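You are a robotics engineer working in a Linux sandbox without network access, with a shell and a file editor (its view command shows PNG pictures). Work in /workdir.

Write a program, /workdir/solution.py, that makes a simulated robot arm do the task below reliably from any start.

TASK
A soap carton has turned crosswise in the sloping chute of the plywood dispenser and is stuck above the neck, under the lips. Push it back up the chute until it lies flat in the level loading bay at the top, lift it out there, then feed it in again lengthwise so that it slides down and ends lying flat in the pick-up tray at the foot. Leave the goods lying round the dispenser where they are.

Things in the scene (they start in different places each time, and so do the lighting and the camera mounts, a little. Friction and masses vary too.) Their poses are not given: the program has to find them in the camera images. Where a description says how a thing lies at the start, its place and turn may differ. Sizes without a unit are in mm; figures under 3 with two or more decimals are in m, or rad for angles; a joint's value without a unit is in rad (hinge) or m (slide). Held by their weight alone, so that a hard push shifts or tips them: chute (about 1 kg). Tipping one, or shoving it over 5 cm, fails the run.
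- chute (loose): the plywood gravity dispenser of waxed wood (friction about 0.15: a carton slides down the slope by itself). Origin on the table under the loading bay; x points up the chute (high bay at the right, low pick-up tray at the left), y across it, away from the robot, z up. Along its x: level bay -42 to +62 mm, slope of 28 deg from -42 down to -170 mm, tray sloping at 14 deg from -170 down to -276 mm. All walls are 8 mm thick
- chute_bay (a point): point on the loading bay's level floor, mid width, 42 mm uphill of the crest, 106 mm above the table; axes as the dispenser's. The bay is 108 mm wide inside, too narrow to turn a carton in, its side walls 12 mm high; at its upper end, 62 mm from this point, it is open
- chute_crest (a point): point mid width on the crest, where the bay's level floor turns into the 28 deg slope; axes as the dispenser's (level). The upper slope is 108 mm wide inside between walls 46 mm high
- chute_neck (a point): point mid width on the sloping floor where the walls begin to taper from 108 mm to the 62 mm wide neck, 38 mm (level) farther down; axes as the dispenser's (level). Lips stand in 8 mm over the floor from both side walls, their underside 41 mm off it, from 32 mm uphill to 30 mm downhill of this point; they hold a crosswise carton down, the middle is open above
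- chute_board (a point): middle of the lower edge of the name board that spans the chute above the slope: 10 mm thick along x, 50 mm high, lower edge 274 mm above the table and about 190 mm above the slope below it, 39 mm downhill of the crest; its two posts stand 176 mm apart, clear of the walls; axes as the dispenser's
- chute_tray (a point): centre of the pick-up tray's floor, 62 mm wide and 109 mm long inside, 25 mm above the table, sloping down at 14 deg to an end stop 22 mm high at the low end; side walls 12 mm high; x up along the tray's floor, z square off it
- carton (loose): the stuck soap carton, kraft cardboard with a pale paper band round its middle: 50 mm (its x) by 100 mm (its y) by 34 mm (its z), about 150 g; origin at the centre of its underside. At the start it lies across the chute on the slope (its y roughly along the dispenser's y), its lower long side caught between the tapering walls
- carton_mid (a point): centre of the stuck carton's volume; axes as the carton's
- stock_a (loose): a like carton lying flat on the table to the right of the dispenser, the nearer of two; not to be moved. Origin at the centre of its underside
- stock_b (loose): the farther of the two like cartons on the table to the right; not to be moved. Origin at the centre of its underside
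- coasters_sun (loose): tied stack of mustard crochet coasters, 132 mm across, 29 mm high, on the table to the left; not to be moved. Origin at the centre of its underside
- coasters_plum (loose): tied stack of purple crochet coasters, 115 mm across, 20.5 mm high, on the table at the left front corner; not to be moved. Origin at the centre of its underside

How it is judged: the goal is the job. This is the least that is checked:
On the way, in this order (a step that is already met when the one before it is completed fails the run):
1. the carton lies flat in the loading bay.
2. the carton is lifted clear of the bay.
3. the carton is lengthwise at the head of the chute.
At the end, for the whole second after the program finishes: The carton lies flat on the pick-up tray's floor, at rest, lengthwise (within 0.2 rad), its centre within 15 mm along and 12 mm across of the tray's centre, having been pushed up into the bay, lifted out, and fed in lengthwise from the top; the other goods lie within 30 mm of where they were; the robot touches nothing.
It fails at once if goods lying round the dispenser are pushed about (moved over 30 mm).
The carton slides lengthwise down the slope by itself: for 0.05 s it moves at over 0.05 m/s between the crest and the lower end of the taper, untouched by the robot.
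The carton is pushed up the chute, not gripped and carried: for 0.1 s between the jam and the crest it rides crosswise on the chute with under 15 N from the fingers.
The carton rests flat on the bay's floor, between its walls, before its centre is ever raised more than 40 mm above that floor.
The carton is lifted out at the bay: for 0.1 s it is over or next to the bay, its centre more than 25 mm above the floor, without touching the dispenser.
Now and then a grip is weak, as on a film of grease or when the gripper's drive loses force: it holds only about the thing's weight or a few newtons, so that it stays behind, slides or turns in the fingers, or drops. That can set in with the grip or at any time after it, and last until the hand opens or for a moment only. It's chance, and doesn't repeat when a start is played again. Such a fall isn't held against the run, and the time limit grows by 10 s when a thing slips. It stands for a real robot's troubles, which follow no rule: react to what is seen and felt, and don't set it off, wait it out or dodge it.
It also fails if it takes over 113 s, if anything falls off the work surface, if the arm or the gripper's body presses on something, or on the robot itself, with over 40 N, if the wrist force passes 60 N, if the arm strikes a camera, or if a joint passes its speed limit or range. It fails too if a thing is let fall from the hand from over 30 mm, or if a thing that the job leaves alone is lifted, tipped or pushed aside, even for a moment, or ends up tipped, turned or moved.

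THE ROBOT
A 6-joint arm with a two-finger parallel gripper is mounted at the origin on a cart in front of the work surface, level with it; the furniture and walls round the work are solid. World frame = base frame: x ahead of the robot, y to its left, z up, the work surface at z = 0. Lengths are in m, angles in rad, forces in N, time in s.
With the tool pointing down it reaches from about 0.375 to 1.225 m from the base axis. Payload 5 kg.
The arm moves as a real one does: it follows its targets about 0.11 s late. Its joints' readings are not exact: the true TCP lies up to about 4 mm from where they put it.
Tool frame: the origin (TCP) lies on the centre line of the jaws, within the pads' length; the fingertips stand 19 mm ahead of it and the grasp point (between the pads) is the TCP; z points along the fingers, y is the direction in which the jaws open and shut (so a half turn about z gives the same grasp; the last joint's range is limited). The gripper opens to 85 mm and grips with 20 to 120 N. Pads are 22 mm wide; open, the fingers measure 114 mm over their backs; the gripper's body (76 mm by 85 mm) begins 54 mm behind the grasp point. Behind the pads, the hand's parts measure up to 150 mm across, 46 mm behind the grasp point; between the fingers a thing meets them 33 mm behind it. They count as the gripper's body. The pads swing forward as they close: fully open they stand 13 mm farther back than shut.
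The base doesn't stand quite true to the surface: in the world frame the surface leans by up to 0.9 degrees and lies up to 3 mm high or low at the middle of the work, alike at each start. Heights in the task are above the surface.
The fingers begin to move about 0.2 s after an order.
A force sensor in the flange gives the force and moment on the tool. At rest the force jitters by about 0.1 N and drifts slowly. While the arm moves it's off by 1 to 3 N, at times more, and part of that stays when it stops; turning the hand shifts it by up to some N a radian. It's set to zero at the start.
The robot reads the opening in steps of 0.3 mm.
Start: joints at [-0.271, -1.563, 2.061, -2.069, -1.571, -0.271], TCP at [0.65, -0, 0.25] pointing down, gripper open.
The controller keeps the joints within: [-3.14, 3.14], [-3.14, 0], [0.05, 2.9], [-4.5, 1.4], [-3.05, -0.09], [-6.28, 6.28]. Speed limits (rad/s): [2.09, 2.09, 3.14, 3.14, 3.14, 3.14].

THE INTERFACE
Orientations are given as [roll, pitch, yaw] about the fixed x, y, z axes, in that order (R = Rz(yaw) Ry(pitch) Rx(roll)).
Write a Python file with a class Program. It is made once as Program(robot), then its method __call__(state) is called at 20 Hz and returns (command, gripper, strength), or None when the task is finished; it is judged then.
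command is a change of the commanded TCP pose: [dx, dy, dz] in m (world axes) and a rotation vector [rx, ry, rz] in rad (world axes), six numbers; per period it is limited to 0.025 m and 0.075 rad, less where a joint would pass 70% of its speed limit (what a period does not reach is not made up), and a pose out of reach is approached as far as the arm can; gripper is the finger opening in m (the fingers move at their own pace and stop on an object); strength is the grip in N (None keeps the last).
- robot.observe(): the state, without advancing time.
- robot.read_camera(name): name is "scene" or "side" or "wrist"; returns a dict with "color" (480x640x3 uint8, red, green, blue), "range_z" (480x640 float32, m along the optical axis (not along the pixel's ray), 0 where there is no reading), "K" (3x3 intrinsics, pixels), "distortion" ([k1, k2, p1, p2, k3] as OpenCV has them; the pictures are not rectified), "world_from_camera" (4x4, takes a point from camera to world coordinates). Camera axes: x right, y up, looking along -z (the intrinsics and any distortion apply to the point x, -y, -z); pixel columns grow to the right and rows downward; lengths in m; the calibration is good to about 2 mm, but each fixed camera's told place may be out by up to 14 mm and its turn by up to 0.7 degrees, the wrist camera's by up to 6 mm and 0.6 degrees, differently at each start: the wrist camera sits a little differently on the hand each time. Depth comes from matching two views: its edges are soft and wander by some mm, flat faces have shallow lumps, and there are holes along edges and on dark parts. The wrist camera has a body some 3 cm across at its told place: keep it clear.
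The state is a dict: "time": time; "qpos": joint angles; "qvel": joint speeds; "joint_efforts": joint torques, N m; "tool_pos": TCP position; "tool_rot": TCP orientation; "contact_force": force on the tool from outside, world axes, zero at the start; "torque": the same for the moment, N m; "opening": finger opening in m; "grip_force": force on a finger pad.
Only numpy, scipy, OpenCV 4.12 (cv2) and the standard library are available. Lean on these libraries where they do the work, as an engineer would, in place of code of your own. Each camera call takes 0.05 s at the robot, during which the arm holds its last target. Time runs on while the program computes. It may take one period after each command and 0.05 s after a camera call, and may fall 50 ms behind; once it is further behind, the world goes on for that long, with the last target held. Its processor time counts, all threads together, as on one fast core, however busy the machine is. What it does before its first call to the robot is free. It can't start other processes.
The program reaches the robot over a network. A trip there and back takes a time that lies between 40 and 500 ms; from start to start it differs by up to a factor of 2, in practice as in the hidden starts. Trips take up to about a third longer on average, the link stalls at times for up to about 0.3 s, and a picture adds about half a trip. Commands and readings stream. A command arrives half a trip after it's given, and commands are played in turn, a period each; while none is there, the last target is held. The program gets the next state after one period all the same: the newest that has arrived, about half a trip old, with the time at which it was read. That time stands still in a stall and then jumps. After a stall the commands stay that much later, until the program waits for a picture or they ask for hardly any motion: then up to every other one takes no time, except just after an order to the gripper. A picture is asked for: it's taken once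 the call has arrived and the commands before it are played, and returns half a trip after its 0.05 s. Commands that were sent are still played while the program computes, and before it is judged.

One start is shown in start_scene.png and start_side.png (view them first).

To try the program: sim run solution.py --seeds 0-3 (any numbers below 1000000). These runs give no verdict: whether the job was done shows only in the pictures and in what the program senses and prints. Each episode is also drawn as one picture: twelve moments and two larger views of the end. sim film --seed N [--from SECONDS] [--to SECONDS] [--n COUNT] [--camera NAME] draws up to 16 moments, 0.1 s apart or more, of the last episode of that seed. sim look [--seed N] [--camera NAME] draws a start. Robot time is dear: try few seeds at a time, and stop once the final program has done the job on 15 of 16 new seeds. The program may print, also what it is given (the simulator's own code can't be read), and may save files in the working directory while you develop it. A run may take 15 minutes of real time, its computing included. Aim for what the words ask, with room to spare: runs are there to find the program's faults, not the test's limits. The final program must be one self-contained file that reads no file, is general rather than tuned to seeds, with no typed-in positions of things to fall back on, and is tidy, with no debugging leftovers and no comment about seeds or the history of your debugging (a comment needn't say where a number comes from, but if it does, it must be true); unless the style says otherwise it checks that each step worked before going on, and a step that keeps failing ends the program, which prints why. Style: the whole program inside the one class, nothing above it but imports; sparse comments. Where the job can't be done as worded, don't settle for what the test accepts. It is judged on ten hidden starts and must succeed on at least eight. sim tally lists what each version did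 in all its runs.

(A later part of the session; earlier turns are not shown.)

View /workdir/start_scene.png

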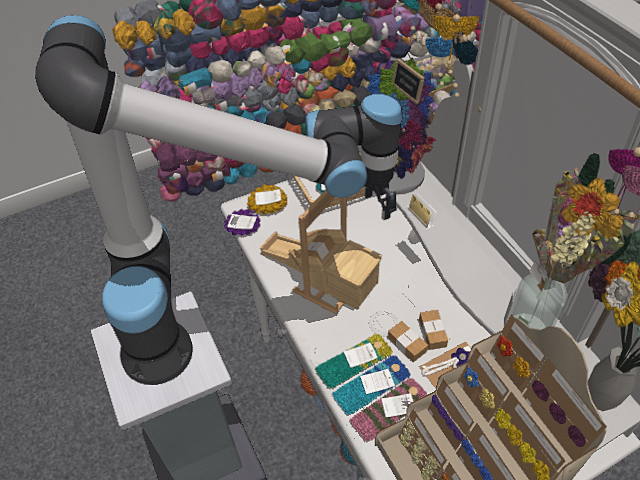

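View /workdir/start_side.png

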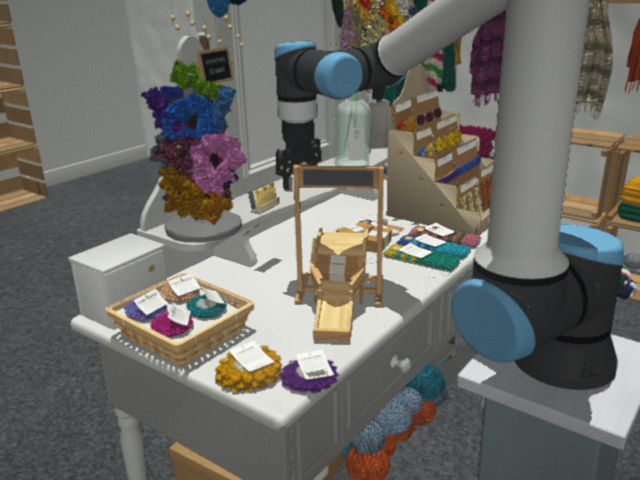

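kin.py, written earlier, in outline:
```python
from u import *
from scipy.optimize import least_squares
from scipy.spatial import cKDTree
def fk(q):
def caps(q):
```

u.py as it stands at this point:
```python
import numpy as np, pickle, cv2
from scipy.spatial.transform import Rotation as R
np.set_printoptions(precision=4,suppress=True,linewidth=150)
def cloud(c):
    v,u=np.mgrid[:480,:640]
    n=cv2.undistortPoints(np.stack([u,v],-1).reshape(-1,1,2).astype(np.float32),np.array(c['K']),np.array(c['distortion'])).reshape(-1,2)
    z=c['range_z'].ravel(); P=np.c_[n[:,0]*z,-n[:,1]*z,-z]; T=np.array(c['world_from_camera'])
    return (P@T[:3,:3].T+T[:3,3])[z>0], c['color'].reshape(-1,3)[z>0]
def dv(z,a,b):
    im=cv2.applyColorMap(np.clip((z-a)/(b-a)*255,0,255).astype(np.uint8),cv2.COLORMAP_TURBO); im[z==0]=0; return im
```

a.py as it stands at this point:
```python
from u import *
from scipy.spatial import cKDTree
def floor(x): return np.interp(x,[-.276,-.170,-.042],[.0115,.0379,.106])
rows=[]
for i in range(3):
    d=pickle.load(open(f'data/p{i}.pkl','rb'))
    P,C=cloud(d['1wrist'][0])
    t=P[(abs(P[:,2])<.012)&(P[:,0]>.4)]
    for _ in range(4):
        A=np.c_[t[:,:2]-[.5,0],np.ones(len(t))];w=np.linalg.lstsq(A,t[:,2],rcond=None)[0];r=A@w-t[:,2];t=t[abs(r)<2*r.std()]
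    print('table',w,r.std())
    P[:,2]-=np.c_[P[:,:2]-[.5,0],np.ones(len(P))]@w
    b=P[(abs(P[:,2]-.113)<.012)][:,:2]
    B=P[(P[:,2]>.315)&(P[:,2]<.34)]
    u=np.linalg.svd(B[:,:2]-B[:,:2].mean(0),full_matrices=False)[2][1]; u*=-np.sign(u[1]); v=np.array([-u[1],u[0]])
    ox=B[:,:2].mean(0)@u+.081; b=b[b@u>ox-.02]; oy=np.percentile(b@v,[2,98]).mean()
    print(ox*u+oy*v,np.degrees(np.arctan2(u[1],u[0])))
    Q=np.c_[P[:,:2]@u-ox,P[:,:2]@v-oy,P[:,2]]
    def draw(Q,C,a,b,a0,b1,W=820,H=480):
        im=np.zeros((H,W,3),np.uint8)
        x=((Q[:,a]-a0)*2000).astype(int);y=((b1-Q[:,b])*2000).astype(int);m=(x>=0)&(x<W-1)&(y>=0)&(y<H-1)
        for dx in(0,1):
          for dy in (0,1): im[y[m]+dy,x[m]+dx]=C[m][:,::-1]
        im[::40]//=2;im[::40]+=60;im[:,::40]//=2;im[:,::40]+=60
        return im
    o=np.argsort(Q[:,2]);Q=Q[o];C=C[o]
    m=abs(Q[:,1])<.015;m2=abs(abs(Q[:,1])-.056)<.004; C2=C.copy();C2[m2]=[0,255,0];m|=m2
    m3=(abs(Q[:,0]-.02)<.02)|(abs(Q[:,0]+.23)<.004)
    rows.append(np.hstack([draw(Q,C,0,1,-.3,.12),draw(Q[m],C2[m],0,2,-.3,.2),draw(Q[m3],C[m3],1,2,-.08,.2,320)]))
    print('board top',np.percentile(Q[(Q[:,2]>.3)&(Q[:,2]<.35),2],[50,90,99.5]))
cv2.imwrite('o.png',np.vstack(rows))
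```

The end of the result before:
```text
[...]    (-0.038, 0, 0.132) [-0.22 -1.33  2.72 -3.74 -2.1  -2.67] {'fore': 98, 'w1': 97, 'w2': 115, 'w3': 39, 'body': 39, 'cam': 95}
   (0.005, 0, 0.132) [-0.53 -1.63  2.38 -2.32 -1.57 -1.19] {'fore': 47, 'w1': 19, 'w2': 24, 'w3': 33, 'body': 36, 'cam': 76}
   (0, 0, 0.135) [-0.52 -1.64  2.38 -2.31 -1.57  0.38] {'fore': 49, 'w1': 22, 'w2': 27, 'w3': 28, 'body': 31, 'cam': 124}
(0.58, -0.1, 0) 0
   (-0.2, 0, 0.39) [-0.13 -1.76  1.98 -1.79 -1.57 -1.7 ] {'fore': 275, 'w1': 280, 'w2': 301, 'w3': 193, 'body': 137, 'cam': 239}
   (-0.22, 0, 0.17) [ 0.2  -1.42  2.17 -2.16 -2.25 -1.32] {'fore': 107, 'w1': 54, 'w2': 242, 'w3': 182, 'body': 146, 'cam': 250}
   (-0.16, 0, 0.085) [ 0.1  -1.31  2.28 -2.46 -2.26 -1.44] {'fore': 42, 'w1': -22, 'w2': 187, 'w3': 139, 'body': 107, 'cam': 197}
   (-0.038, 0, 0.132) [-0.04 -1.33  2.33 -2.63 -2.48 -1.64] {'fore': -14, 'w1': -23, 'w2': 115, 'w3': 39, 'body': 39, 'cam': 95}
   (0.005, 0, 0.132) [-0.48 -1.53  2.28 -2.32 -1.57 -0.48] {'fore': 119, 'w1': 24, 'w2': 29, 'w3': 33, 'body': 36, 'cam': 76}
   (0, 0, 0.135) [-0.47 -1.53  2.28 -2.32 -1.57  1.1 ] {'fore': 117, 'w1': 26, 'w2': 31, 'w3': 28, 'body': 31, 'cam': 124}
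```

```bash
cd /workdir; cat > a.py <<'E'
from kin import *
import kin
def caps(q):
    F=fk(q);p=[f[:3,3] for f in F];n=F[1][:3,2];z=F[5][:3,2]
    return dict(fore=(p[1]+.039*n,p[2]+.039*n,.048),h=(p[2]+.02*n,p[2]+.08*n,.06),w1=(p[2]+.05*n,p[3],.048),w2=(p[3]-.03*F[3][:3,2],p[4],.048),w3=(p[4]-.03*z,p[5]-.17*z,.048),body=(p[5]-.15*z,p[5]-.08*z,.045))
kin.caps=caps
def selfc(q):
    F=fk(q);p=[f[:3,3] for f in F];n=F[1][:3,2];c=caps(q);m=9
    for a,b,r in[(p[0]*0,p[0],.095),(p[0],p[0]+.2*n,.085),(p[0]+.176*n,p[1]+.176*n,.062)]:
        for k in['h','w1','w2','w3']:
            m=min(m,np.linalg.norm(np.linspace(a,b,30)[:,None]-np.linspace(*c[k][:2],15),axis=2).min()-r-c[k][2])
    return round(m*1000)
for o,yaw in [((.49,-.03,0),3),((.56,-.09,0),3),((.49,-.03,0),13),((.56,-.09,0),13),((.53,-.06,0),22),((.5,-.09,0),36),((.57,-.03,0),36)]:
  Rc=R.from_euler('z',yaw-90,degrees=True).as_matrix();print(o,yaw)
  for p,ts in [((-.16,0,.085),(25,32,40,50)),((-.10,0,.11),(35,45,55)),((-.038,0,.132),(45,52,60,68))]:
    for t in ts:
      row=[]
      for sd in(-20,-10,0,10,20,30):
        Rt=Rc@R.from_euler('xzxy',[180,180,sd,-t],degrees=True).as_matrix() if 0 else Rc@(R.from_euler('xy',[sd,-t],degrees=True)*R.from_euler('xz',[180,180],degrees=True)).as_matrix();P=Rc@p+o
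        f=lambda q:np.r_[fk(q)[-1][:3,3]-P,R.from_matrix(fk(q)[-1][:3,:3]@M@Rt.T).as_rotvec()*.3]
        q=least_squares(f,q0,method='lm').x;c=clear(q,Rc,o);k=min(c,key=c.get);row.append('%4s%4d/%3d'%(k,c[k],selfc(q)))
      print('  ',p[0],t,' | '.join(row))
E
python3 a.py
```

```text
(0.49, -0.03, 0) 3
   -0.16 25    h -20/308 |    h -26/273 |    h -33/234 |    h   0/193 |    h  37/152 | body  68/109
   -0.16 32    h -10/314 |    h -10/280 |    h -13/241 |    h   4/201 |    h  34/162 |    h  64/121
   -0.16 40    h  10/322 |    h  13/288 |    h  13/250 |    h  17/210 |    h  38/172 |    h  61/135
   -0.16 50    h  38/334 |    h  43/301 |    h  42/262 |    h  40/221 |    h  50/184 |    h  64/153
   -0.1 35    h -20/306 |    h -31/269 |    h -40/228 |    h   2/186 | body  36/143 | body  25/102
   -0.1 45    h -21/314 |    h -22/276 |    h -22/235 |    h   1/193 |    h  34/152 | body  32/117
   -0.1 55    h  -3/324 |    h   3/286 |    h   3/243 |    h  11/199 |    h  34/162 | body  39/136
   -0.038 45    h -23/301 |    h -40/260 |    h -35/217 |    h   9/175 | body   9/132 | body -10/ 96
   -0.038 52    h -37/305 |    h -53/264 |    h -41/219 |    h   2/177 | body  12/138 | body  -5/108
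   -0.038 60    h -45/313 |    h -39/270 |    h -36/221 |    h  -1/180 | body  15/147 | body  -1/123
   -0.038 68    h -32/324 |    h -24/280 |    h -24/227 |    h   0/183 | body  17/163 | body   2/141
(0.56, -0.09, 0) 3
   -0.16 25    h -16/334 |    h -19/301 |    h -11/264 |    h  24/225 |    h  61/189 | body  68/151
   -0.16 32    h  -2/337 |    h   0/304 |    h   5/267 |    h  29/230 |    h  60/195 | body  74/160
   -0.16 40    h  19/342 |    h  24/308 |    h  26/271 |    h  41/235 |    h  64/202 | body  82/172
   -0.16 50    h  46/350 |    h  52/316 |    h  53/278 |    h  60/241 |    h  74/213 |    h  89/191
   -0.1 35    h -24/332 |    h -31/298 |    h -18/260 |    h  23/222 | body  36/187 | body  25/150
   -0.1 45    h -16/336 |    h -11/300 |    h  -3/261 |    h  25/225 | body  43/194 | body  32/163
   -0.1 55    h   6/342 |    h  13/304 |    h  17/264 |    h  35/229 | body  50/205 | body  39/180
   -0.038 45    h -33/328 |    h -52/291 |    h -18/253 |    h  23/217 | body   9/185 | body -10/153
   -0.038 52    h -46/330 |    h -43/291 |    h -19/252 |    h  19/219 | body  12/191 | body  -5/162
   -0.038 60    h -36/334 |    h -27/292 |    h -12/252 |    h  17/223 | body  15/204 | body  -1/175
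   -0.038 68    h -24/342 |    h -14/296 |    h  -4/252 |    h  17/232 | body  17/219 | body   2/184
(0.49, -0.03, 0) 13
   -0.16 25    h -14/277 |    h -15/238 |    h  -2/195 |    h  34/152 |    h  72/101 | body  68/ 58
   -0.16 32    h   1/280 |    h   4/241 |    h  12/199 |    h  38/156 |    h  69/108 | body  74/ 68
   -0.16 40    h  21/286 |    h  27/246 |    h  30/203 |    h  47/161 |    h  70/116 | body  82/ 82
   -0.16 50    h  48/295 |    h  54/254 |    h  55/210 |    h  63/169 |    h  78/129 | body  90/102
   -0.1 35    h -24/275 |    h -28/234 |    h  -7/190 |    h  33/146 | body  36/ 98 | body  25/ 57
   -0.1 45    h -12/278 |    h  -6/235 |    h   5/191 |    h  34/147 | body  43/105 | body  32/ 72
   -0.1 55    h   9/284 |    h  17/239 |    h  22/193 |    h  41/152 | body  50/117 | body  39/ 90
   -0.038 45    h -38/268 |    h -51/225 |    h  -9/182 | body  23/138 | body   9/ 96 | body -10/ 61
   -0.038 52    h -44/269 |    h -36/223 |    h  -9/180 |    h  27/138 | body  12/103 | body  -5/ 70
   -0.038 60    h -31/272 |    h -21/223 |    h  -3/179 |    h  24/143 | body  15/116 | body  -1/ 84
   -0.038 68    h -19/281 |    h  -8/226 |    h   4/180 |    h  22/155 | body  17/132 | body   2/ 96
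(0.56, -0.09, 0) 13
   -0.16 25    h  -3/303 |    h   1/266 |    h  24/226 |    h  60/185 | body  75/142 | body  68/101
   -0.16 32    h  14/303 |    h  21/265 |    h  37/225 |    h  65/186 | body  83/145 | body  74/108
   -0.16 40    h  36/304 |    h  44/265 |    h  54/226 |    h  75/188 | body  90/150 | body  82/119
   -0.16 50    h  60/308 |    h  69/268 |    h  75/228 |    h  89/194 | body  99/163 | body  90/134
   -0.1 35    h -18/301 |    h -13/263 |    h  17/224 | body  48/186 | body  36/145 | body  25/108
   -0.1 45    h   2/300 |    h  12/260 |    h  30/221 | body  55/186 | body  43/150 | body  32/118
   -0.1 55    h  23/301 |    h  34/259 |    h  46/221 | body  61/192 | body  50/164 | body  39/132
   -0.038 45    h -42/297 |    h -29/258 |    h   9/222 | body  23/189 | body   9/152 | body -10/119
   -0.038 52    h -29/294 |    h -16/254 |    h  12/220 | body  27/190 | body  12/158 | body  -5/125
   -0.038 60    h -15/293 |    h  -2/251 |    h  18/221 | body  29/198 | body  15/169 | body  -1/136
   -0.038 68    h  -4/296 |    h   9/249 |    h  23/227 | body  30/212 | body  17/183 | body   2/130
(0.53, -0.06, 0) 22
   -0.16 25    h   9/260 |    h  18/219 |    h  46/176 |    h  83/129 | body  75/ 79 | body  68/ 36
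   -0.16 32    h  27/257 |    h  36/216 |    h  58/173 |    h  87/126 | body  83/ 80 | body  74/ 41
   -0.16 40    h  48/257 |    h  57/214 |    h  72/171 |    h  94/126 | body  90/ 85 | body  82/ 52
   -0.16 50    h  71/258 |    h  80/213 |    h  90/172 |    h 105/131 | body  99/100 | body  90/ 66
   -0.1 35    h  -6/257 |    h   7/216 |    h  38/175 | body  48/130 | body  36/ 85 | body  25/ 46
   -0.1 45    h  16/252 |    h  28/210 |    h  50/170 | body  55/126 | body  43/ 89 | body  32/ 54
   -0.1 55    h  36/250 |    h  48/205 |    h  63/168 | body  61/133 | body  50/102 | body  39/ 67
   -0.038 45    h -27/253 |    h  -8/213 | body  23/176 | body  23/135 | body   9/ 97 | body -10/ 62
   -0.038 52    h -13/247 |    h   3/207 |    h  29/172 | body  27/136 | body  12/102 | body  -5/ 66
   -0.038 60    h   1/243 |    h  15/203 |    h  33/173 | body  29/145 | body  15/111 | body  -1/ 73
   -0.038 68    h  14/241 |    h  24/204 |    h  35/186 | body  30/158 | body  17/120 | body   2/ 65
(0.5, -0.09, 0) 36
   -0.16 25    h  64/166 | body  84/122 | body  92/ 71 | body  84/ 22 | body  75/-28 | body  68/-78
   -0.16 32    h  81/155 | body  91/107 | body  99/ 57 | body  91/  7 | body  83/-43 | body  74/-95
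   -0.16 40 body  90/145 | body  99/ 94 | body 107/ 45 | body  98/  0 | body  90/-45 | body  82/-99
   -0.16 50 body  99/135 | body 107/ 84 | body 115/ 43 | body 107/  8 | body  99/-36 | body  90/-88
   -0.1 35 body  36/166 | body  48/122 | body  59/ 76 | body  48/ 31 | body  36/-14 | body  25/-58
   -0.1 45 body  44/150 | body  55/103 | body  65/ 60 | body  55/ 19 | body  43/-22 | body  32/-66
   -0.1 55 body  50/136 | body  61/ 96 | body  71/ 62 | body  61/ 24 | body  50/-18 | body  39/-97
   -0.038 45 body   9/169 | body  23/128 | body  23/ 89 | body  23/ 50 | body   9/ 12 | body -10/-23
   -0.038 52 body  12/159 | body  28/120 | body  39/ 84 | body  27/ 47 | body  12/  8 | body  -5/-27
   -0.038 60 body  15/153 | body  29/123 | body  43/ 89 | body  29/ 50 | body  15/  8 | body  -1/-46
   -0.038 68 body  17/159 | body  30/133 | body  44/ 99 | body  30/ 46 | body  17/-12 | body   2/-60
(0.57, -0.03, 0) 36
   -0.16 25    h  42/241 |    h  61/200 |    h  91/159 | body  84/112 | body  75/ 66 | body  68/ 24
   -0.16 32    h  61/233 |    h  78/192 | body  99/150 | body  91/103 | body  83/ 60 | body  74/ 22
   -0.16 40    h  81/226 |    h  96/184 | body 107/142 | body  98/ 99 | body  90/ 61 | body  82/ 26
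   -0.16 50 body  99/220 | body 107/179 | body 115/139 | body 107/104 | body  99/ 70 | body  90/ 33
   -0.1 35    h  28/241 |    h  48/202 | body  59/164 | body  48/121 | body  36/ 80 | body  25/ 44
   -0.1 45 body  44/229 | body  55/191 | body  65/152 | body  55/114 | body  43/ 79 | body  32/ 44
   -0.1 55 body  50/220 | body  61/186 | body  71/152 | body  61/120 | body  50/ 84 | body  39/ 49
   -0.038 45    h   8/242 | body  23/208 | body  23/174 | body  23/137 | body   9/103 | body -10/ 72
   -0.038 52 body  12/234 | body  28/203 | body  39/171 | body  27/137 | body  12/102 | body  -5/ 71
   -0.038 60 body  15/229 | body  29/204 | body  43/176 | body  29/142 | body  15/107 | body  -1/ 66
   -0.038 68 body  17/228 | body  30/216 | body  44/187 | body  30/147 | body  17/ 96 | body   2/ 52
```

```bash
cd /workdir; cat > solution.py <<'E'
import itertools
from types import SimpleNamespace

import cv2
import numpy as np
from scipy import ndimage
from scipy.optimize import least_squares
from scipy.spatial import cKDTree
from scipy.spatial.transform import Rotation, Slerp


class Program:
    """Pushes the jammed carton up into the bay, lifts and turns it, and feeds it in lengthwise.

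    Poses are 4x4 matrices in the dispenser's frame unless said otherwise.
    """

    BAY_Z, CREST_X, BAY_END = 0.106, -0.042, 0.062
    SLOPE, TRAY_SLOPE = np.radians(28), np.radians(14)
    WIDTH, LENGTH, HEIGHT = 0.050, 0.100, 0.034
    OVER_BOARD = 0.39
    OPEN, GRIP_N, LIFT = 0.085, 40.0, 0.036
    DT = 0.05

    class Failure(Exception):
        pass

    def __init__(self, robot):
        self.robot = robot
        self.slope = self.pose([self.CREST_X, 0, self.BAY_Z], [0, -self.SLOPE, 0])
        self.tray = self.pose([-0.223, 0, 0.0247], [0, -self.TRAY_SLOPE, 0])
        self.model, self.model_normals = self.dispenser_model()
        self.model_tree = cKDTree(self.model)
        self.rays = {}
        self.chute = np.eye(4)  # world from dispenser
        self.mount = np.eye(4)  # correction to the wrist camera's told pose
        self.sightings = []
        self.opening = self.OPEN
        self.state = self.target = None
        self.steps = self.run()

    def __call__(self, state):
        self.state = state
        try:
            return next(self.steps, None)
        except self.Failure as why:
            print(f"Stopped: {why}")
            return None

    # ---- the job ----

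    def run(self):
        self.target = self.tool_in_world()
        carton = yield from self.survey()
        tries = {"push up": 3, "lift and turn": 6, "feed in": 3}
        lifted = False
        while carton.place != "tray":
            if carton.place == "slope":
                step = "push up"
            elif lifted and self.lined_up(carton):
                step = "feed in"
            else:
                step = "lift and turn"
            if not tries[step]:
                raise self.Failure(f"'{step}' keeps failing")
            tries[step] -= 1
            print(f"{self.state['time']:.1f} s: {self.describe(carton)}; next: {step}")
            if step == "push up":
                lifted = False
                yield from self.push_up(carton)
            elif step == "lift and turn":
                lifted |= yield from self.lift_and_turn(carton)
            else:
                yield from self.feed_in(carton)
            carton = yield from self.search(foot_first=step == "feed in")
        if not (lifted and self.seated(carton)):
            raise self.Failure(f"the carton did not reach the tray as it should: {self.describe(carton)}")
        print(f"{self.state['time']:.1f} s: done, {self.describe(carton)}")

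    def survey(self):
        raised = self.target.copy()
        raised[2, 3] = self.OVER_BOARD + 0.02
        yield from self.move([raised])
        yield from self.locate_roughly()
        for view in (self.upright([0.0, 0, self.OVER_BOARD + 0.01], 0), self.foot_view(np.pi)):
            yield from self.move([self.upright((self.here()[:3, 3] + view[:3, 3]) / 2, np.pi / 2), view])
            cloud = yield from self.look(calibrate=True)
        return self.find_carton(cloud) or (yield from self.search(foot_first=True))

    def search(self, foot_first):
        for foot in (foot_first, not foot_first) * 2:
            heading = self.heading()
            if foot:
                yield from self.travel(self.foot_view(heading))
            else:
                yield from self.travel(self.upright([0.045, 0, 0.23], min(heading, np.pi / 2)))
            carton = self.find_carton((yield from self.look()))
            if carton and (carton.place == "bay") != foot:
                return carton
        raise self.Failure("the carton is not to be seen in the dispenser")

    def push_up(self, carton):
        yield from self.travel(self.foot_view(np.pi))
        leans = self.choose_leans(carton)
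        yield from self.move(self.push_path(carton, *leans)[:1])
        carton = self.find_carton((yield from self.look(calibrate=len(self.sightings) < 3))) or carton
        if carton.place == "slope":
            above, behind, *stroke, clear = self.push_path(carton, *leans)
            yield from self.set_fingers(0.010)
            yield from self.move([above, behind], speed=0.06, limit=10)
            yield from self.move(stroke, speed=0.04, limit=10)
            yield from self.hold(0.2)
            yield from self.move([clear, above], speed=0.12)
        yield from self.move([self.foot_view(np.pi)])

    def lift_and_turn(self, carton):
        """Returns whether the carton was seen lifted clear of the bay."""
        if carton.top[2] > self.BAY_Z + 0.07:
            raise self.Failure("the carton stands on end in the bay")
        heading = carton.yaw if carton.yaw > -np.radians(65) else carton.yaw + np.pi
        x, y, top = carton.top
        near_wall = abs(y) + 0.05 * abs(np.cos(heading)) + 0.011 * abs(np.sin(heading)) > 0.052
        z = max(top - 0.009, self.BAY_Z + (0.032 if near_wall else 0.025))
        # Near the crest the wrist leans away from the name board.
        grasp = self.upright([x, y, z], heading, lean=max(0, -0.008 - x) / 0.19)
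        yield from self.move([self.pose([0.01, 0, 0.045]) @ grasp], speed=0.15)
        yield from self.move([self.pose([0, 0, 0.025]) @ grasp, grasp], speed=0.07, limit=10)
        yield from self.set_fingers(0.0)
        held = None
        if self.gripping():
            yield from self.move([self.pose([0, 0, self.LIFT]) @ grasp], speed=0.07)
            held = yield from self.carton_in_hand()
        lifted = held is not None and self.gap_below(self.here() @ held) > 0.02
        if lifted:
            over_bay = [0.008, 0, z + self.LIFT]
            yield from self.move([self.upright(over_bay, heading)], speed=0.07)
            yield from self.move([self.upright(over_bay, 0)], spin=0.9, stop=lambda: not self.gripping())
            held = yield from self.carton_in_hand()
        if held is not None:
            drop = np.clip(self.gap_below(self.here() @ held) - 0.002, 0, self.LIFT + 0.012)
            yield from self.move([self.pose([0, 0, -drop]) @ self.here()], speed=0.05,
                                 stop=lambda: not self.gripping())
        if not self.gripping():
            yield from self.move([self.pose([0, 0, 0.02]) @ self.here()], speed=0.07)
        yield from self.set_fingers(0.072)
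        yield from self.move([self.pose([0, 0, 0.04]) @ self.here()], speed=0.12)
        return lifted

    def feed_in(self, carton):
        x, y, _ = carton.top
        behind = x + self.LENGTH / 2 + 0.022
        end = self.CREST_X + self.LENGTH / 2 - 0.003
        low, high = self.BAY_Z + 0.029, self.BAY_Z + 0.072
        self.opening = 0.02
        yield from self.move([self.upright([behind, y, high], 0)], speed=0.15)
        yield from self.set_fingers(0.02)
        yield from self.move([self.upright([behind, y, low], 0)], speed=0.07, limit=10)
        yield from self.move([self.upright([end, y, low], 0)], speed=0.04, limit=10)
        yield from self.hold(0.3)
        yield from self.move([self.upright([end + 0.02, y, low], 0), self.upright([0.045, y, high], 0)], speed=0.12)

    def lined_up(self, carton):
        flat = carton.normal[2] > 0.99 and abs(carton.top[2] - self.BAY_Z - self.HEIGHT) < 0.006
        return flat and abs(carton.yaw) < 0.09 and abs(carton.top[1]) < 0.006

    def seated(self, carton):
        offset = self.apply(np.linalg.inv(self.tray), carton.top) - [0, 0, self.HEIGHT]
        flat = carton.normal @ self.tray[:3, 2] > 0.99
        return flat and abs(carton.yaw) < 0.2 and np.all(np.abs(offset) < [0.015, 0.012, 0.005])

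    def gripping(self):
        return 0.028 < self.state["opening"] < 0.066

    def gap_below(self, carton_top):
        """How far a carton can sink before it meets the bay's floor or walls."""
        grid = np.mgrid[-0.5:0.5:21j, -0.5:0.5:11j, -1:0].reshape(3, -1).T
        under = self.apply(carton_top, grid * [self.LENGTH, self.WIDTH, self.HEIGHT])
        return np.min(under[:, 2] - self.BAY_Z - 0.012 * (np.abs(under[:, 1]) > 0.054))

    @staticmethod
    def describe(carton):
        x, y, z = 1000 * carton.top
        return f"carton in the {carton.place}, top at ({x:.0f}, {y:.0f}, {z:.0f}) mm, turned {carton.yaw:.2f} rad"

    # ---- planning the push under the name board ----

    def push_path(self, carton, first, last):
        """Tool poses: above the jam, behind the carton, at the crest, in the bay, drawn back."""
        along = self.apply(np.linalg.inv(self.slope), carton.top)[0]
        half = 1 / max(2 * abs(np.sin(carton.yaw)) / self.WIDTH, 2 * abs(np.cos(carton.yaw)) / self.LENGTH)
        start = along - half - 0.010
        return [self.pusher(self.apply(self.slope, [start, 0, 0.085]), first, self.SLOPE),
                self.pusher(self.apply(self.slope, [start, 0, 0.021]), first, self.SLOPE),
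                self.pusher(self.apply(self.slope, [0, 0, 0.022]), last, self.SLOPE / 2),
                self.pusher([-half, 0, self.BAY_Z + 0.027], last, 0),
                self.pusher([-half - 0.04, 0, self.BAY_Z + 0.045], last, 0)]

    def pusher(self, edge, lean, climb):
        """Tool pose with the fingertips' leading edge at a point, square to the direction of the push."""
        tilt, side = np.radians(lean)
        z = np.array([np.sin(tilt) * np.cos(side), np.sin(side), -np.cos(tilt) * np.cos(side)])
        y = self.unit(np.cross([np.cos(climb), 0, np.sin(climb)], z))
        tool = self.pose(edge)
        tool[:3, :3] = np.column_stack([np.cross(y, z), y, z])
        return tool @ self.pose([0.011, 0, -0.019])

    def choose_leans(self, carton):
        """Tilt and sideways lean (degrees) at both ends of the push that keep the arm clear."""
        options = []
        for first, last in itertools.product([(42, -6), (42, 0), (48, 0), (54, 0), (54, 6)],
                                             itertools.product((50, 56), range(0, 22, 3))):
            path = self.push_path(carton, first, last)
            room = self.arm_clearance(self.interpolate(path, np.arange(5), np.linspace(0, 4, 17)))
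            awkward = first[0] / 2 + abs(first[1]) + last[0] / 2 + last[1]
            options.append((min(room, 0.035) - 0.0003 * awkward, room, first, last))
        _, room, first, last = max(options)
        if room < 0.005:
            raise self.Failure("no room for the arm beside the name board")
        return first, last

    def arm_clearance(self, tools):
        """Least distance of the forearm and wrist from the board, its posts and the arm's own shoulder."""
        tools = self.chute @ tools
        tcp, axis = tools[:, :3, 3], tools[:, :3, 2]
        wrist3 = tcp - 0.270 * axis
        pan = np.arctan2(wrist3[:, 1], wrist3[:, 0]) - np.arcsin(0.174 / np.hypot(*wrist3[:, :2].T))
        left = np.column_stack([-np.sin(pan), np.cos(pan), 0 * pan])
        wrist2 = wrist3 - 0.120 * self.unit(np.cross(axis, left))
        wrist1 = wrist2 - 0.174 * left
        shoulder = np.zeros_like(tcp) + [0, 0, 0.181]
        reach = np.linalg.norm(wrist1 - shoulder, axis=1, keepdims=True)
        out = (wrist1 - shoulder) / reach
        part = (reach ** 2 + 0.613 ** 2 - 0.572 ** 2) / (2 * reach)
        elbow = shoulder + part * out + np.sqrt(np.maximum(0.613 ** 2 - part ** 2, 0)) * np.cross(out, left)
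        links = [((elbow + wrist1) / 2 + 0.039 * left, wrist1 + 0.039 * left, 0.048),
                 (wrist1 + 0.02 * left, wrist1 + 0.08 * left, 0.06),
                 (wrist1 + 0.08 * left, wrist2, 0.048), (wrist2, wrist3, 0.048),
                 (wrist3, tcp - 0.08 * axis, 0.046)]
        bars = [([-0.088, 0], [-0.088, 0.322]), ([0.088, 0], [0.088, 0.322]),
                ([-0.088, 0.281], [0.088, 0.281]), ([-0.088, 0.317], [0.088, 0.317])]
        solids = [(*self.apply(self.chute, [[-0.081, *a], [-0.081, *b]]), 0.009) for a, b in bars]
        solids += [(0 * shoulder, shoulder, 0.095), (shoulder, shoulder + 0.2 * left, 0.085)]
        room = np.inf
        for (a, b, r), (c, d, s) in itertools.product(links, solids):
            p, span = np.linspace(a, b, 12) - c, d - c
            t = np.clip(np.sum(p * span, -1) / np.sum(span * span, -1), 0, 1)
            room = min(room, np.linalg.norm(p - t[..., None] * span, axis=-1).min() - r - s)
        return room

    # ---- motion ----

    def upright(self, point, heading, lean=0.0):
        """Tool pointing down, with the camera's side of the hand towards the heading."""
        return self.pose(point, Rotation.from_euler("xzy", [np.pi, heading, lean]).as_rotvec())

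    def foot_view(self, heading):
        return self.upright([-0.19 - 0.03 * np.cos(heading), 0, self.OVER_BOARD], heading)

    def tool_in_world(self):
        return self.pose(self.state["tool_pos"], Rotation.from_euler("xyz", self.state["tool_rot"]).as_rotvec())

    def here(self):
        return np.linalg.inv(self.chute) @ self.target

    def heading(self):
        x, y = self.here()[:2, 0]
        return np.pi / 2 + np.arctan2(-x, y)

    def travel(self, goal):
        """Free move, over the name board if the goal is on its other side."""
        self.opening = self.OPEN
        path = [self.here(), goal.copy(), goal]
        path[0][2, 3] = path[1][2, 3] = self.OVER_BOARD
        crossing = (path[0][0, 3] + 0.081) * (goal[0, 3] + 0.081) < 0
        if abs(self.heading() - np.pi / 2) > 1 and path[0][:3, 0] @ goal[:3, 0] < -0.5:
            path.insert(1, self.upright((path[0][:3, 3] + path[1][:3, 3]) / 2, np.pi / 2))
        elif not crossing:
            path = [goal]
        yield from self.move(path)

    def move(self, path, speed=0.25, spin=1.1, limit=25.0, stop=None):
        """Follows a path smoothly; on meeting more than `limit` N it backs off and ends the program."""
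        path = np.array([self.target] + [self.chute @ p for p in path])
        turns = Rotation.from_matrix(path[:, :3, :3])
        spans = np.maximum(np.linalg.norm(np.diff(path[:, :3, 3], axis=0), axis=1) / speed,
                           (turns[1:] * turns[:-1].inv()).magnitude() / spin)
        knots = np.r_[0, np.cumsum(spans + 1e-4)]
        pace = np.convolve(np.ones(int(knots[-1] / self.DT) + 1), np.hanning(9))
        poses = self.interpolate(path, knots / knots[-1], np.minimum(np.cumsum(pace) / pace.sum(), 1))
        poses[1:-1, :3, 3] = ndimage.uniform_filter1d(poses[:, :3, 3], 3, axis=0)[1:-1]
        rest = np.array(self.state["contact_force"])
        for i, pose in enumerate(poses):
            if stop and stop():
                return
            force = np.linalg.norm(self.state["contact_force"] - rest)
            if force > limit:
                for back in poses[:i][::-1][:25]:
                    yield self.command(back)
                raise self.Failure(f"the hand met an obstacle ({force:.0f} N)")
            yield self.command(pose)

    def command(self, pose):
        turn = Rotation.from_matrix(pose[:3, :3] @ self.target[:3, :3].T).as_rotvec()
        change = np.r_[pose[:3, 3] - self.target[:3, 3], turn]
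        self.target = pose
        return change, self.opening, self.GRIP_N

    def hold(self, seconds):
        for _ in range(round(seconds / self.DT)):
            yield self.command(self.target)

    def set_fingers(self, opening):
        """Waits until the fingers have arrived, or have stopped on something."""
        self.opening = opening
        first = last = self.state["opening"]
        began = changed = self.state["time"]
        while abs(self.state["opening"] - opening) > 0.003 and self.state["time"] < began + 3:
            if abs(self.state["opening"] - last) > 0.0005:
                last, changed = self.state["opening"], self.state["time"]
            elif abs(last - first) > 0.005 and self.state["time"] > changed + 0.25:
                return
            yield self.command(self.target)

    # ---- vision ----

    def dispenser_model(self):
        """Surface points and normals of the dispenser and the table round it."""
        level, mirror = np.eye(4), np.array([1, -1, 1])
        taper = self.slope @ self.pose([-0.088, 0.054, 0], [0, 0, np.arctan2(23, 43)])
        half = [(level, (-42, 62), (0, 62), (0, 106)), (level, (-42, 62), (54, 62), (106, 118)),
                (self.slope, (-88, 0), (0, 54), (-8, 0)), (self.slope, (-145, -88), (0, 39), (-8, 0)),
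                (self.slope, (-88, 0), (54, 62), (-8, 46)), (self.slope, (-92, -56), (46, 54), (41, 46)),
                (taper, (-49, 0), (0, 8), (-8, 46)), (taper, (-34, 0), (-8, 0), (41, 46)),
                (self.slope, (-145, -131), (31, 39), (-8, 12)),
                (self.tray, (-55, 55), (0, 31), (-8, 0)), (self.tray, (-55, 55), (31, 39), (-8, 12)),
                (self.tray, (-63, -55), (0, 39), (-8, 22)),
                (level, (-86, -76), (0, 82), (274, 324)), (level, (-87, -75), (82, 94), (0, 324)),
                (level, (-320, 110), (0, 130), (-1, 0))]
        boxes = [(frame, np.array(spans) / 1000) for frame, *spans in half]
        points, normals = [], []
        for (frame, spans), axis, side in itertools.product(boxes, range(3), range(2)):
            step = 0.004 if spans[0, 1] - spans[0, 0] > 0.3 else 0.002
            ticks = [np.arange(lo + step / 2, hi, step) for lo, hi in spans]
            ticks[axis] = [spans[axis, side]]
            face = np.stack(np.meshgrid(*ticks), -1).reshape(-1, 3)
            points.append(self.apply(frame, face))
            normals.append(np.tile(frame[:3, axis] * (2 * side - 1), (len(face), 1)))
        points, normals = np.vstack(points), np.vstack(normals)
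        outside = points + 0.0005 * normals
        exposed = (outside[:, 1] > 0) & (outside[:, 2] > 0)
        for frame, spans in boxes:
            local = self.apply(np.linalg.inv(frame), outside)
            exposed &= ~np.all((local > spans[:, 0]) & (local < spans[:, 1]), axis=1)
        return tuple(np.vstack([a[exposed], a[exposed] * mirror]) for a in (points, normals))

    def picture(self, name):
        """Half-size point image with normals, in the camera's frame; smeared edges are marked invalid."""
        yield from self.hold(0.3)
        shot = self.robot.read_camera(name)
        if name not in self.rays:
            pixels = np.mgrid[:640:2, :480:2].T.astype(np.float64)
            xy = cv2.undistortPoints(pixels.reshape(-1, 1, 2), np.array(shot["K"]), np.array(shot["distortion"]))
            self.rays[name] = np.dstack([xy.reshape(pixels.shape) * [1, -1], -np.ones(pixels.shape[:2])])
        depth = cv2.medianBlur(shot["range_z"], 5)[::2, ::2]
        points = self.rays[name] * depth[..., None]
        normals = self.unit(np.cross(cv2.Sobel(points, -1, 0, 1, ksize=5), cv2.Sobel(points, -1, 1, 0, ksize=5)))
        facing = -np.sum(normals * self.unit(self.rays[name]), -1)
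        valid = ndimage.minimum_filter(depth > 0, 5) & (facing > 0.35)
        return SimpleNamespace(points=points, normals=normals, valid=valid, told=np.array(shot["world_from_camera"]))

    def locate_roughly(self):
        """Matches the dispenser's height profile against a fixed camera's height map."""
        cell, corner = 0.01, np.array([0.2, -0.7])
        sample = np.mgrid[-0.30:0.10:0.015, -0.075:0.076:0.025].reshape(2, -1).T
        low = self.model[self.model[:, 2] < 0.15]
        profile = np.array([low[i, 2].max() for i in cKDTree(low[:, :2]).query_ball_point(sample, 0.005)])
        for name in ("scene", "side") * 2:
            view = yield from self.picture(name)
            points = self.apply(view.told, view.points[view.valid])
            index = ((points[:, :2] - corner) // cell).astype(int)
            near = np.all((index > 0) & (index < [79, 139]), axis=1) & (np.abs(points[:, 2] - 0.07) < 0.11)
            table = np.median(points[near & (points[:, 2] < 0.035), 2])
            heights = np.full((80, 140), -1.0)
            np.maximum.at(heights, tuple(index[near].T), points[near, 2] - table)
            origins = np.argwhere(np.abs(heights - self.BAY_Z) < 0.015)
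            if not len(origins):
                continue
            matches = []
            for yaw in np.radians(np.arange(-170, -9, 5)):
                offsets = sample @ self.pose(turn=[0, 0, yaw])[:2, :2].T / cell
                seen = ndimage.map_coordinates(heights, (origins[:, None] + offsets).T, order=0, cval=-1).T
                score = np.average(np.abs(seen - profile) < 0.013, axis=1, weights=1 + 2 * (profile > 0.005))
                matches.append((score.max(), yaw, *(corner + cell * (origins[score.argmax()] + 0.5))))
            score, yaw, x, y = max(matches)
            if score > 0.4:
                guess = np.linalg.inv(self.pose([x, y, table], [0, 0, yaw])) @ view.told
                self.chute = view.told @ np.linalg.inv(self.register(view, guess, (0.02, 0.012, 0.008)))
                return
        raise self.Failure("the dispenser was not found")

    def register(self, view, camera, gates):
        """Refines a camera's pose in the dispenser's frame by point-to-plane ICP."""
        facing = np.sum((camera[:3, 3] - self.model) * self.model_normals, 1) > 0
        model, normals = self.model[facing], self.model_normals[facing]
        tree = cKDTree(np.c_[model, 0.004 * normals], balanced_tree=False)
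        seen, seen_normals = view.points[view.valid], view.normals[view.valid]
        near = np.flatnonzero(np.all(np.abs(self.apply(camera, seen) - [-0.105, 0, 0.16]) < [0.22, 0.13, 0.19], axis=1))
        near = near[::1 + len(near) // 7000]
        seen, seen_normals = seen[near], seen_normals[near]
        for gate in np.repeat(gates, 4):
            p, n = self.apply(camera, seen), seen_normals @ camera[:3, :3].T
            distance, index = tree.query(np.c_[p, 0.004 * n], distance_upper_bound=gate)
            p, index = p[distance < gate], index[distance < gate]
            if np.sum(p[:, 2] > 0.015) < 200:
                raise self.Failure("the picture does not match the dispenser")
            n = normals[index]
            error = np.sum((model[index] - p) * n, 1)
            jacobian = np.c_[n, np.cross(p, n)]
            weighted = jacobian.T / (1 + (3 * error / gate) ** 2)
            step = np.linalg.solve(weighted @ jacobian + np.diag([3, 3, 3, 0.03, 0.03, 0.03]), weighted @ error)
            camera = self.pose(step[:3], step[3:]) @ camera
        return camera

    def calibrate(self):
        """Finds the dispenser's pose and the camera mount's error on which all sightings agree."""
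        marks = np.array([[0.05, 0.06, 0.1], [0.05, -0.06, 0.1], [-0.2, 0.06, 0.03], [-0.2, -0.06, 0.03]])

        def unpack(v):
            return self.chute @ self.pose(v[:3], v[3:6]), self.pose(v[6:9], v[9:])

        def misfit(v):
            chute, mount = unpack(v)
            gaps = [self.apply(told @ mount @ np.linalg.inv(camera), marks) - self.apply(chute, marks)
                    for told, camera in self.sightings]
            return np.r_[np.ravel(gaps) / 0.001, v[6:9] / 0.003, v[9:] / 0.006]

        self.chute, self.mount = unpack(least_squares(misfit, np.zeros(12), method="lm").x)

    def look(self, calibrate=False):
        """Wrist picture in the dispenser's frame; follows the dispenser if it has shifted."""
        view = yield from self.picture("wrist")
        expected = np.linalg.inv(self.chute) @ view.told @ self.mount
        camera = self.register(view, expected, (0.012, 0.005) if self.sightings else (0.035, 0.02, 0.01, 0.005))
        if calibrate:
            self.sightings.append((view.told, camera))
            self.calibrate()
        else:
            shift = expected @ np.linalg.inv(camera)
            yaw = np.arctan2(shift[1, 0], shift[0, 0])
            x, y, _ = self.apply(shift, [0, 0, self.BAY_Z])
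            if np.hypot(x, y) > 0.003 or abs(yaw) > 0.025:
                self.chute = self.chute @ self.pose([x, y, 0], [0, 0, yaw])
        return self.in_dispenser_frame(view, camera)

    def in_dispenser_frame(self, view, camera):
        return SimpleNamespace(points=self.apply(camera, view.points), normals=view.normals @ camera[:3, :3].T,
                               valid=view.valid)

    def top_face(self, cloud):
        """Points and normal of the largest upward plane in the chute that is neither dispenser nor hand."""
        x, y, z = np.moveaxis(cloud.points, -1, 0)
        above = z - np.interp(x, [-0.276, -0.170, self.CREST_X], [0.0115, 0.038, self.BAY_Z])
        mask = cloud.valid & (np.abs(x + 0.1) < 0.2) & (np.abs(y) < 0.078) & (above > 0.015) & (above < 0.115)
        tx, ty, tz = np.moveaxis(self.apply(np.linalg.inv(self.here()), cloud.points), -1, 0)
        hand = (np.abs(tx) < 0.025) & (tz < 0.024) & (np.abs(ty) > self.state["opening"] / 2 - 0.004)
        mask &= ~hand & (tz > -0.033) & (cloud.normals[..., 2] > 0.7)
        mask[mask] = np.isinf(self.model_tree.query(cloud.points[mask], distance_upper_bound=0.005)[0])
        points, normals = cloud.points[mask], cloud.normals[mask]
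        if len(points) < 100:
            return None
        picks = np.arange(0, len(points), len(points) // 60)
        inliers = np.abs(points @ normals[picks].T - np.sum(points[picks] * normals[picks], 1)) < 0.002
        face = points[inliers[:, inliers.sum(0).argmax()]]
        for _ in range(3):
            if len(face) < 80:
                return None
            normal = np.linalg.eigh(np.cov(face.T))[1][:, 0]
            labels, _ = ndimage.label(mask & (np.abs((cloud.points - face.mean(0)) @ normal) < 0.0025))
            face = cloud.points[labels == 1 + np.bincount(labels.ravel(), minlength=2)[1:].argmax()]
        return face, normal * np.sign(normal[2])

    def find_carton(self, cloud):
        """The carton's place, and the centre, normal and turn (0 is lengthwise) of its upper face."""
        found = self.top_face(cloud)
        if found is None:
            return None
        face, normal = found
        plane = self.plane_frame(face.mean(0), normal, [1, 0, 0])
        flat = 1000 * self.apply(np.linalg.inv(plane), face)[:, :2]
        centre, sides, angle = cv2.minAreaRect(flat.astype(np.float32))
        if min(sides) < 22 or not 38 < max(sides) < 115:
            return None
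        top = self.apply(plane, np.r_[centre, 0] / 1000)
        yaw = np.radians((angle + 90 * (sides[1] > sides[0]) + 90) % 180 - 90)
        place = "bay" if top[0] > self.CREST_X - 0.005 else "slope" if top[0] > -0.195 else "tray"
        return SimpleNamespace(place=place, top=top, normal=normal, yaw=yaw)

    def carton_in_hand(self):
        """Pose of the held carton's upper face in the tool's frame, or None if the fingers are empty."""
        view = yield from self.picture("wrist")
        yield from self.hold(0.1)
        if not self.gripping():
            return None
        found = self.top_face(self.in_dispenser_frame(view, np.linalg.inv(self.chute) @ view.told @ self.mount))
        if found is None:
            raise self.Failure("the fingers hold something, but no carton is seen between them")
        face, normal = found
        tool = self.here()
        plane = self.plane_frame(face.mean(0), normal, tool[:3, 0])
        # Only the end on the camera's side is in full view; sideways the jaws centre the carton.
        end = np.percentile(self.apply(np.linalg.inv(plane), face)[:, 0], 99.5)
        across = self.apply(np.linalg.inv(plane), tool[:3, 3])[1]
        return np.linalg.inv(tool) @ plane @ self.pose([end - self.LENGTH / 2, across, 0])

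    # ---- geometry ----

    @staticmethod
    def pose(shift=(0, 0, 0), turn=(0, 0, 0)):
        matrix = np.eye(4)
        matrix[:3, :3], matrix[:3, 3] = Rotation.from_rotvec(turn).as_matrix(), shift
        return matrix

    @staticmethod
    def apply(pose, points):
        return np.asarray(points) @ pose[:3, :3].T + pose[:3, 3]

    @staticmethod
    def unit(vectors):
        return vectors / (np.linalg.norm(vectors, axis=-1, keepdims=True) + 1e-12)

    def plane_frame(self, origin, normal, forward):
        frame = self.pose(origin)
        y = self.unit(np.cross(normal, forward))
        frame[:3, :3] = np.column_stack([np.cross(y, normal), y, normal])
        return frame

    @staticmethod
    def interpolate(path, knots, times):
        path = np.asarray(path)
        poses = np.tile(np.eye(4), (len(times), 1, 1))
        poses[:, :3, :3] = Slerp(knots, Rotation.from_matrix(path[:, :3, :3]))(times).as_matrix()
        poses[:, :3, 3] = np.column_stack([np.interp(times, knots, path[:, i, 3]) for i in range(3)])
        return poses
E
cat > a.py <<'E'
from u import *
import time
from solution import Program
def drain(g):
    try:
        while 1: next(g)
    except StopIteration as e: return e.value
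class Rb:
    def read_camera(s,n): return s.d['1'+(s.o or n) if n!='wrist' else '1wrist'][0]
for i in range(3):
  for o in ['side',None]:
    r=Rb();r.o=o;r.d=pickle.load(open(f'data/p{i}.pkl','rb'));p=Program(r);p.state=r.d['1wrist'][1];p.target=p.tool_in_world()
    f=lambda T:(T[:3,3],R.from_matrix(T[:3,:3]).as_euler('xyz',degrees=True))
    try:
        t=time.process_time();drain(p.locate_roughly());print(o,f(p.chute),time.process_time()-t)
    except p.Failure as e: print(e);continue
    t=time.process_time();c=drain(p.look(True));print('  ',f(p.chute),time.process_time()-t)
    c=p.find_carton(c);print('  ',c)
    if c: C=c
for cen,yaw in [((.46,.08),0),((.46,.02),0),((.52,.08),0),((.49,.05),10),((.49,.05),20),((.46,.02),40),((.52,.08),40)]:
    p.chute=p.pose([*cen,0],[0,0,np.radians(yaw-90)])@p.pose([.11,0,0]);t=time.process_time();l=p.choose_leans(C);t=time.process_time()-t
    P=p.push_path(C,*l);P=[p.foot_view(np.pi)]+P+P[:1]
    print(cen,yaw,l,[round(1000*p.arm_clearance(p.interpolate(P[i:i+2],[0,1],np.linspace(0,1,9)))) for i in range(6)],t)
E
OMP_NUM_THREADS=1 python3 a.py
```

```text
side (array([ 0.4885, -0.0311, -0.0162]), array([ -1.7848,  -0.0861, -78.2619])) 0.1276067449999999
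   (array([ 0.4864, -0.0277,  0.0044]), array([ -1.1049,   0.677 , -76.926 ])) 0.1325080540000001
   None
None (array([ 0.4922, -0.0225,  0.0162]), array([ -2.2385,   0.6462, -73.5659])) 0.12534176100000005
   (array([ 0.4865, -0.0277,  0.0044]), array([ -1.1117,   0.6766, -76.8896])) 0.11702059500000006
   None
side (array([ 0.5738, -0.0768, -0.0033]), array([ -1.0234,  -0.2707, -57.1309])) 0.12106642299999981
   (array([ 0.5749, -0.0528,  0.003 ]), array([ -0.9572,   0.7507, -56.559 ])) 0.1402933500000001
   namespace(place='slope', top=array([-0.1178,  0.0029,  0.1045]), normal=array([-0.4562, -0.007 ,  0.8898]), yaw=np.float64(1.5642181857443465))
None (array([ 0.5981, -0.0422, -0.0035]), array([  0.2557,   0.6081, -54.6213])) 0.11427143899999992
   (array([ 0.5793, -0.0497,  0.0029]), array([ -0.9571,   0.7721, -55.3327])) 0.14363671600000005
   namespace(place='slope', top=array([-0.1176,  0.0004,  0.1045]), normal=array([-0.4563,  0.0024,  0.8898]), yaw=np.float64(1.5401787626905825))
side (array([ 0.5468, -0.0091, -0.0027]), array([ -1.1261,  -0.4336, -77.9322])) 0.12910768800000016
   (array([ 0.5583, -0.0047,  0.002 ]), array([ -1.092 ,  -0.0579, -73.7774])) 0.17143263100000006
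   None
None (array([ 0.5378, -0.0607, -0.0013]), array([ -2.2416,   0.655 , -75.1042])) 0.13720591399999993
   (array([ 0.5341, -0.0877,  0.0029]), array([ -1.0811,  -0.0969, -77.4131])) 0.16460625600000034
   namespace(place='slope', top=array([-0.1165,  0.0004,  0.1053]), normal=array([-0.4587,  0.0006,  0.8886]), yaw=np.float64(1.5248342942798185))
(0.46, 0.08) 0 ((54, 6), (56, 18)) [64, 46, 10, 13, 13, 15] 0.1682931540000001
(0.46, 0.02) 0 ((48, 0), (56, 12)) [64, 39, 17, 17, 17, 23] 0.1676696419999999
(0.52, 0.08) 0 ((54, 0), (56, 18)) [75, 51, 10, 13, 13, 17] 0.17015073700000016
(0.49, 0.05) 10 ((42, 0), (56, 9)) [61, 36, 32, 25, 25, 36] 0.177114671
(0.49, 0.05) 20 ((42, 0), (56, 3)) [71, 66, 47, 35, 35, 53] 0.1742424060000003
(0.46, 0.02) 40 ((42, 0), (56, 0)) [71, 69, 51, 39, 39, 56] 0.17084583900000005
(0.52, 0.08) 40 ((42, 0), (56, 0)) [71, 106, 51, 39, 39, 56] 0.1607542689999999
```

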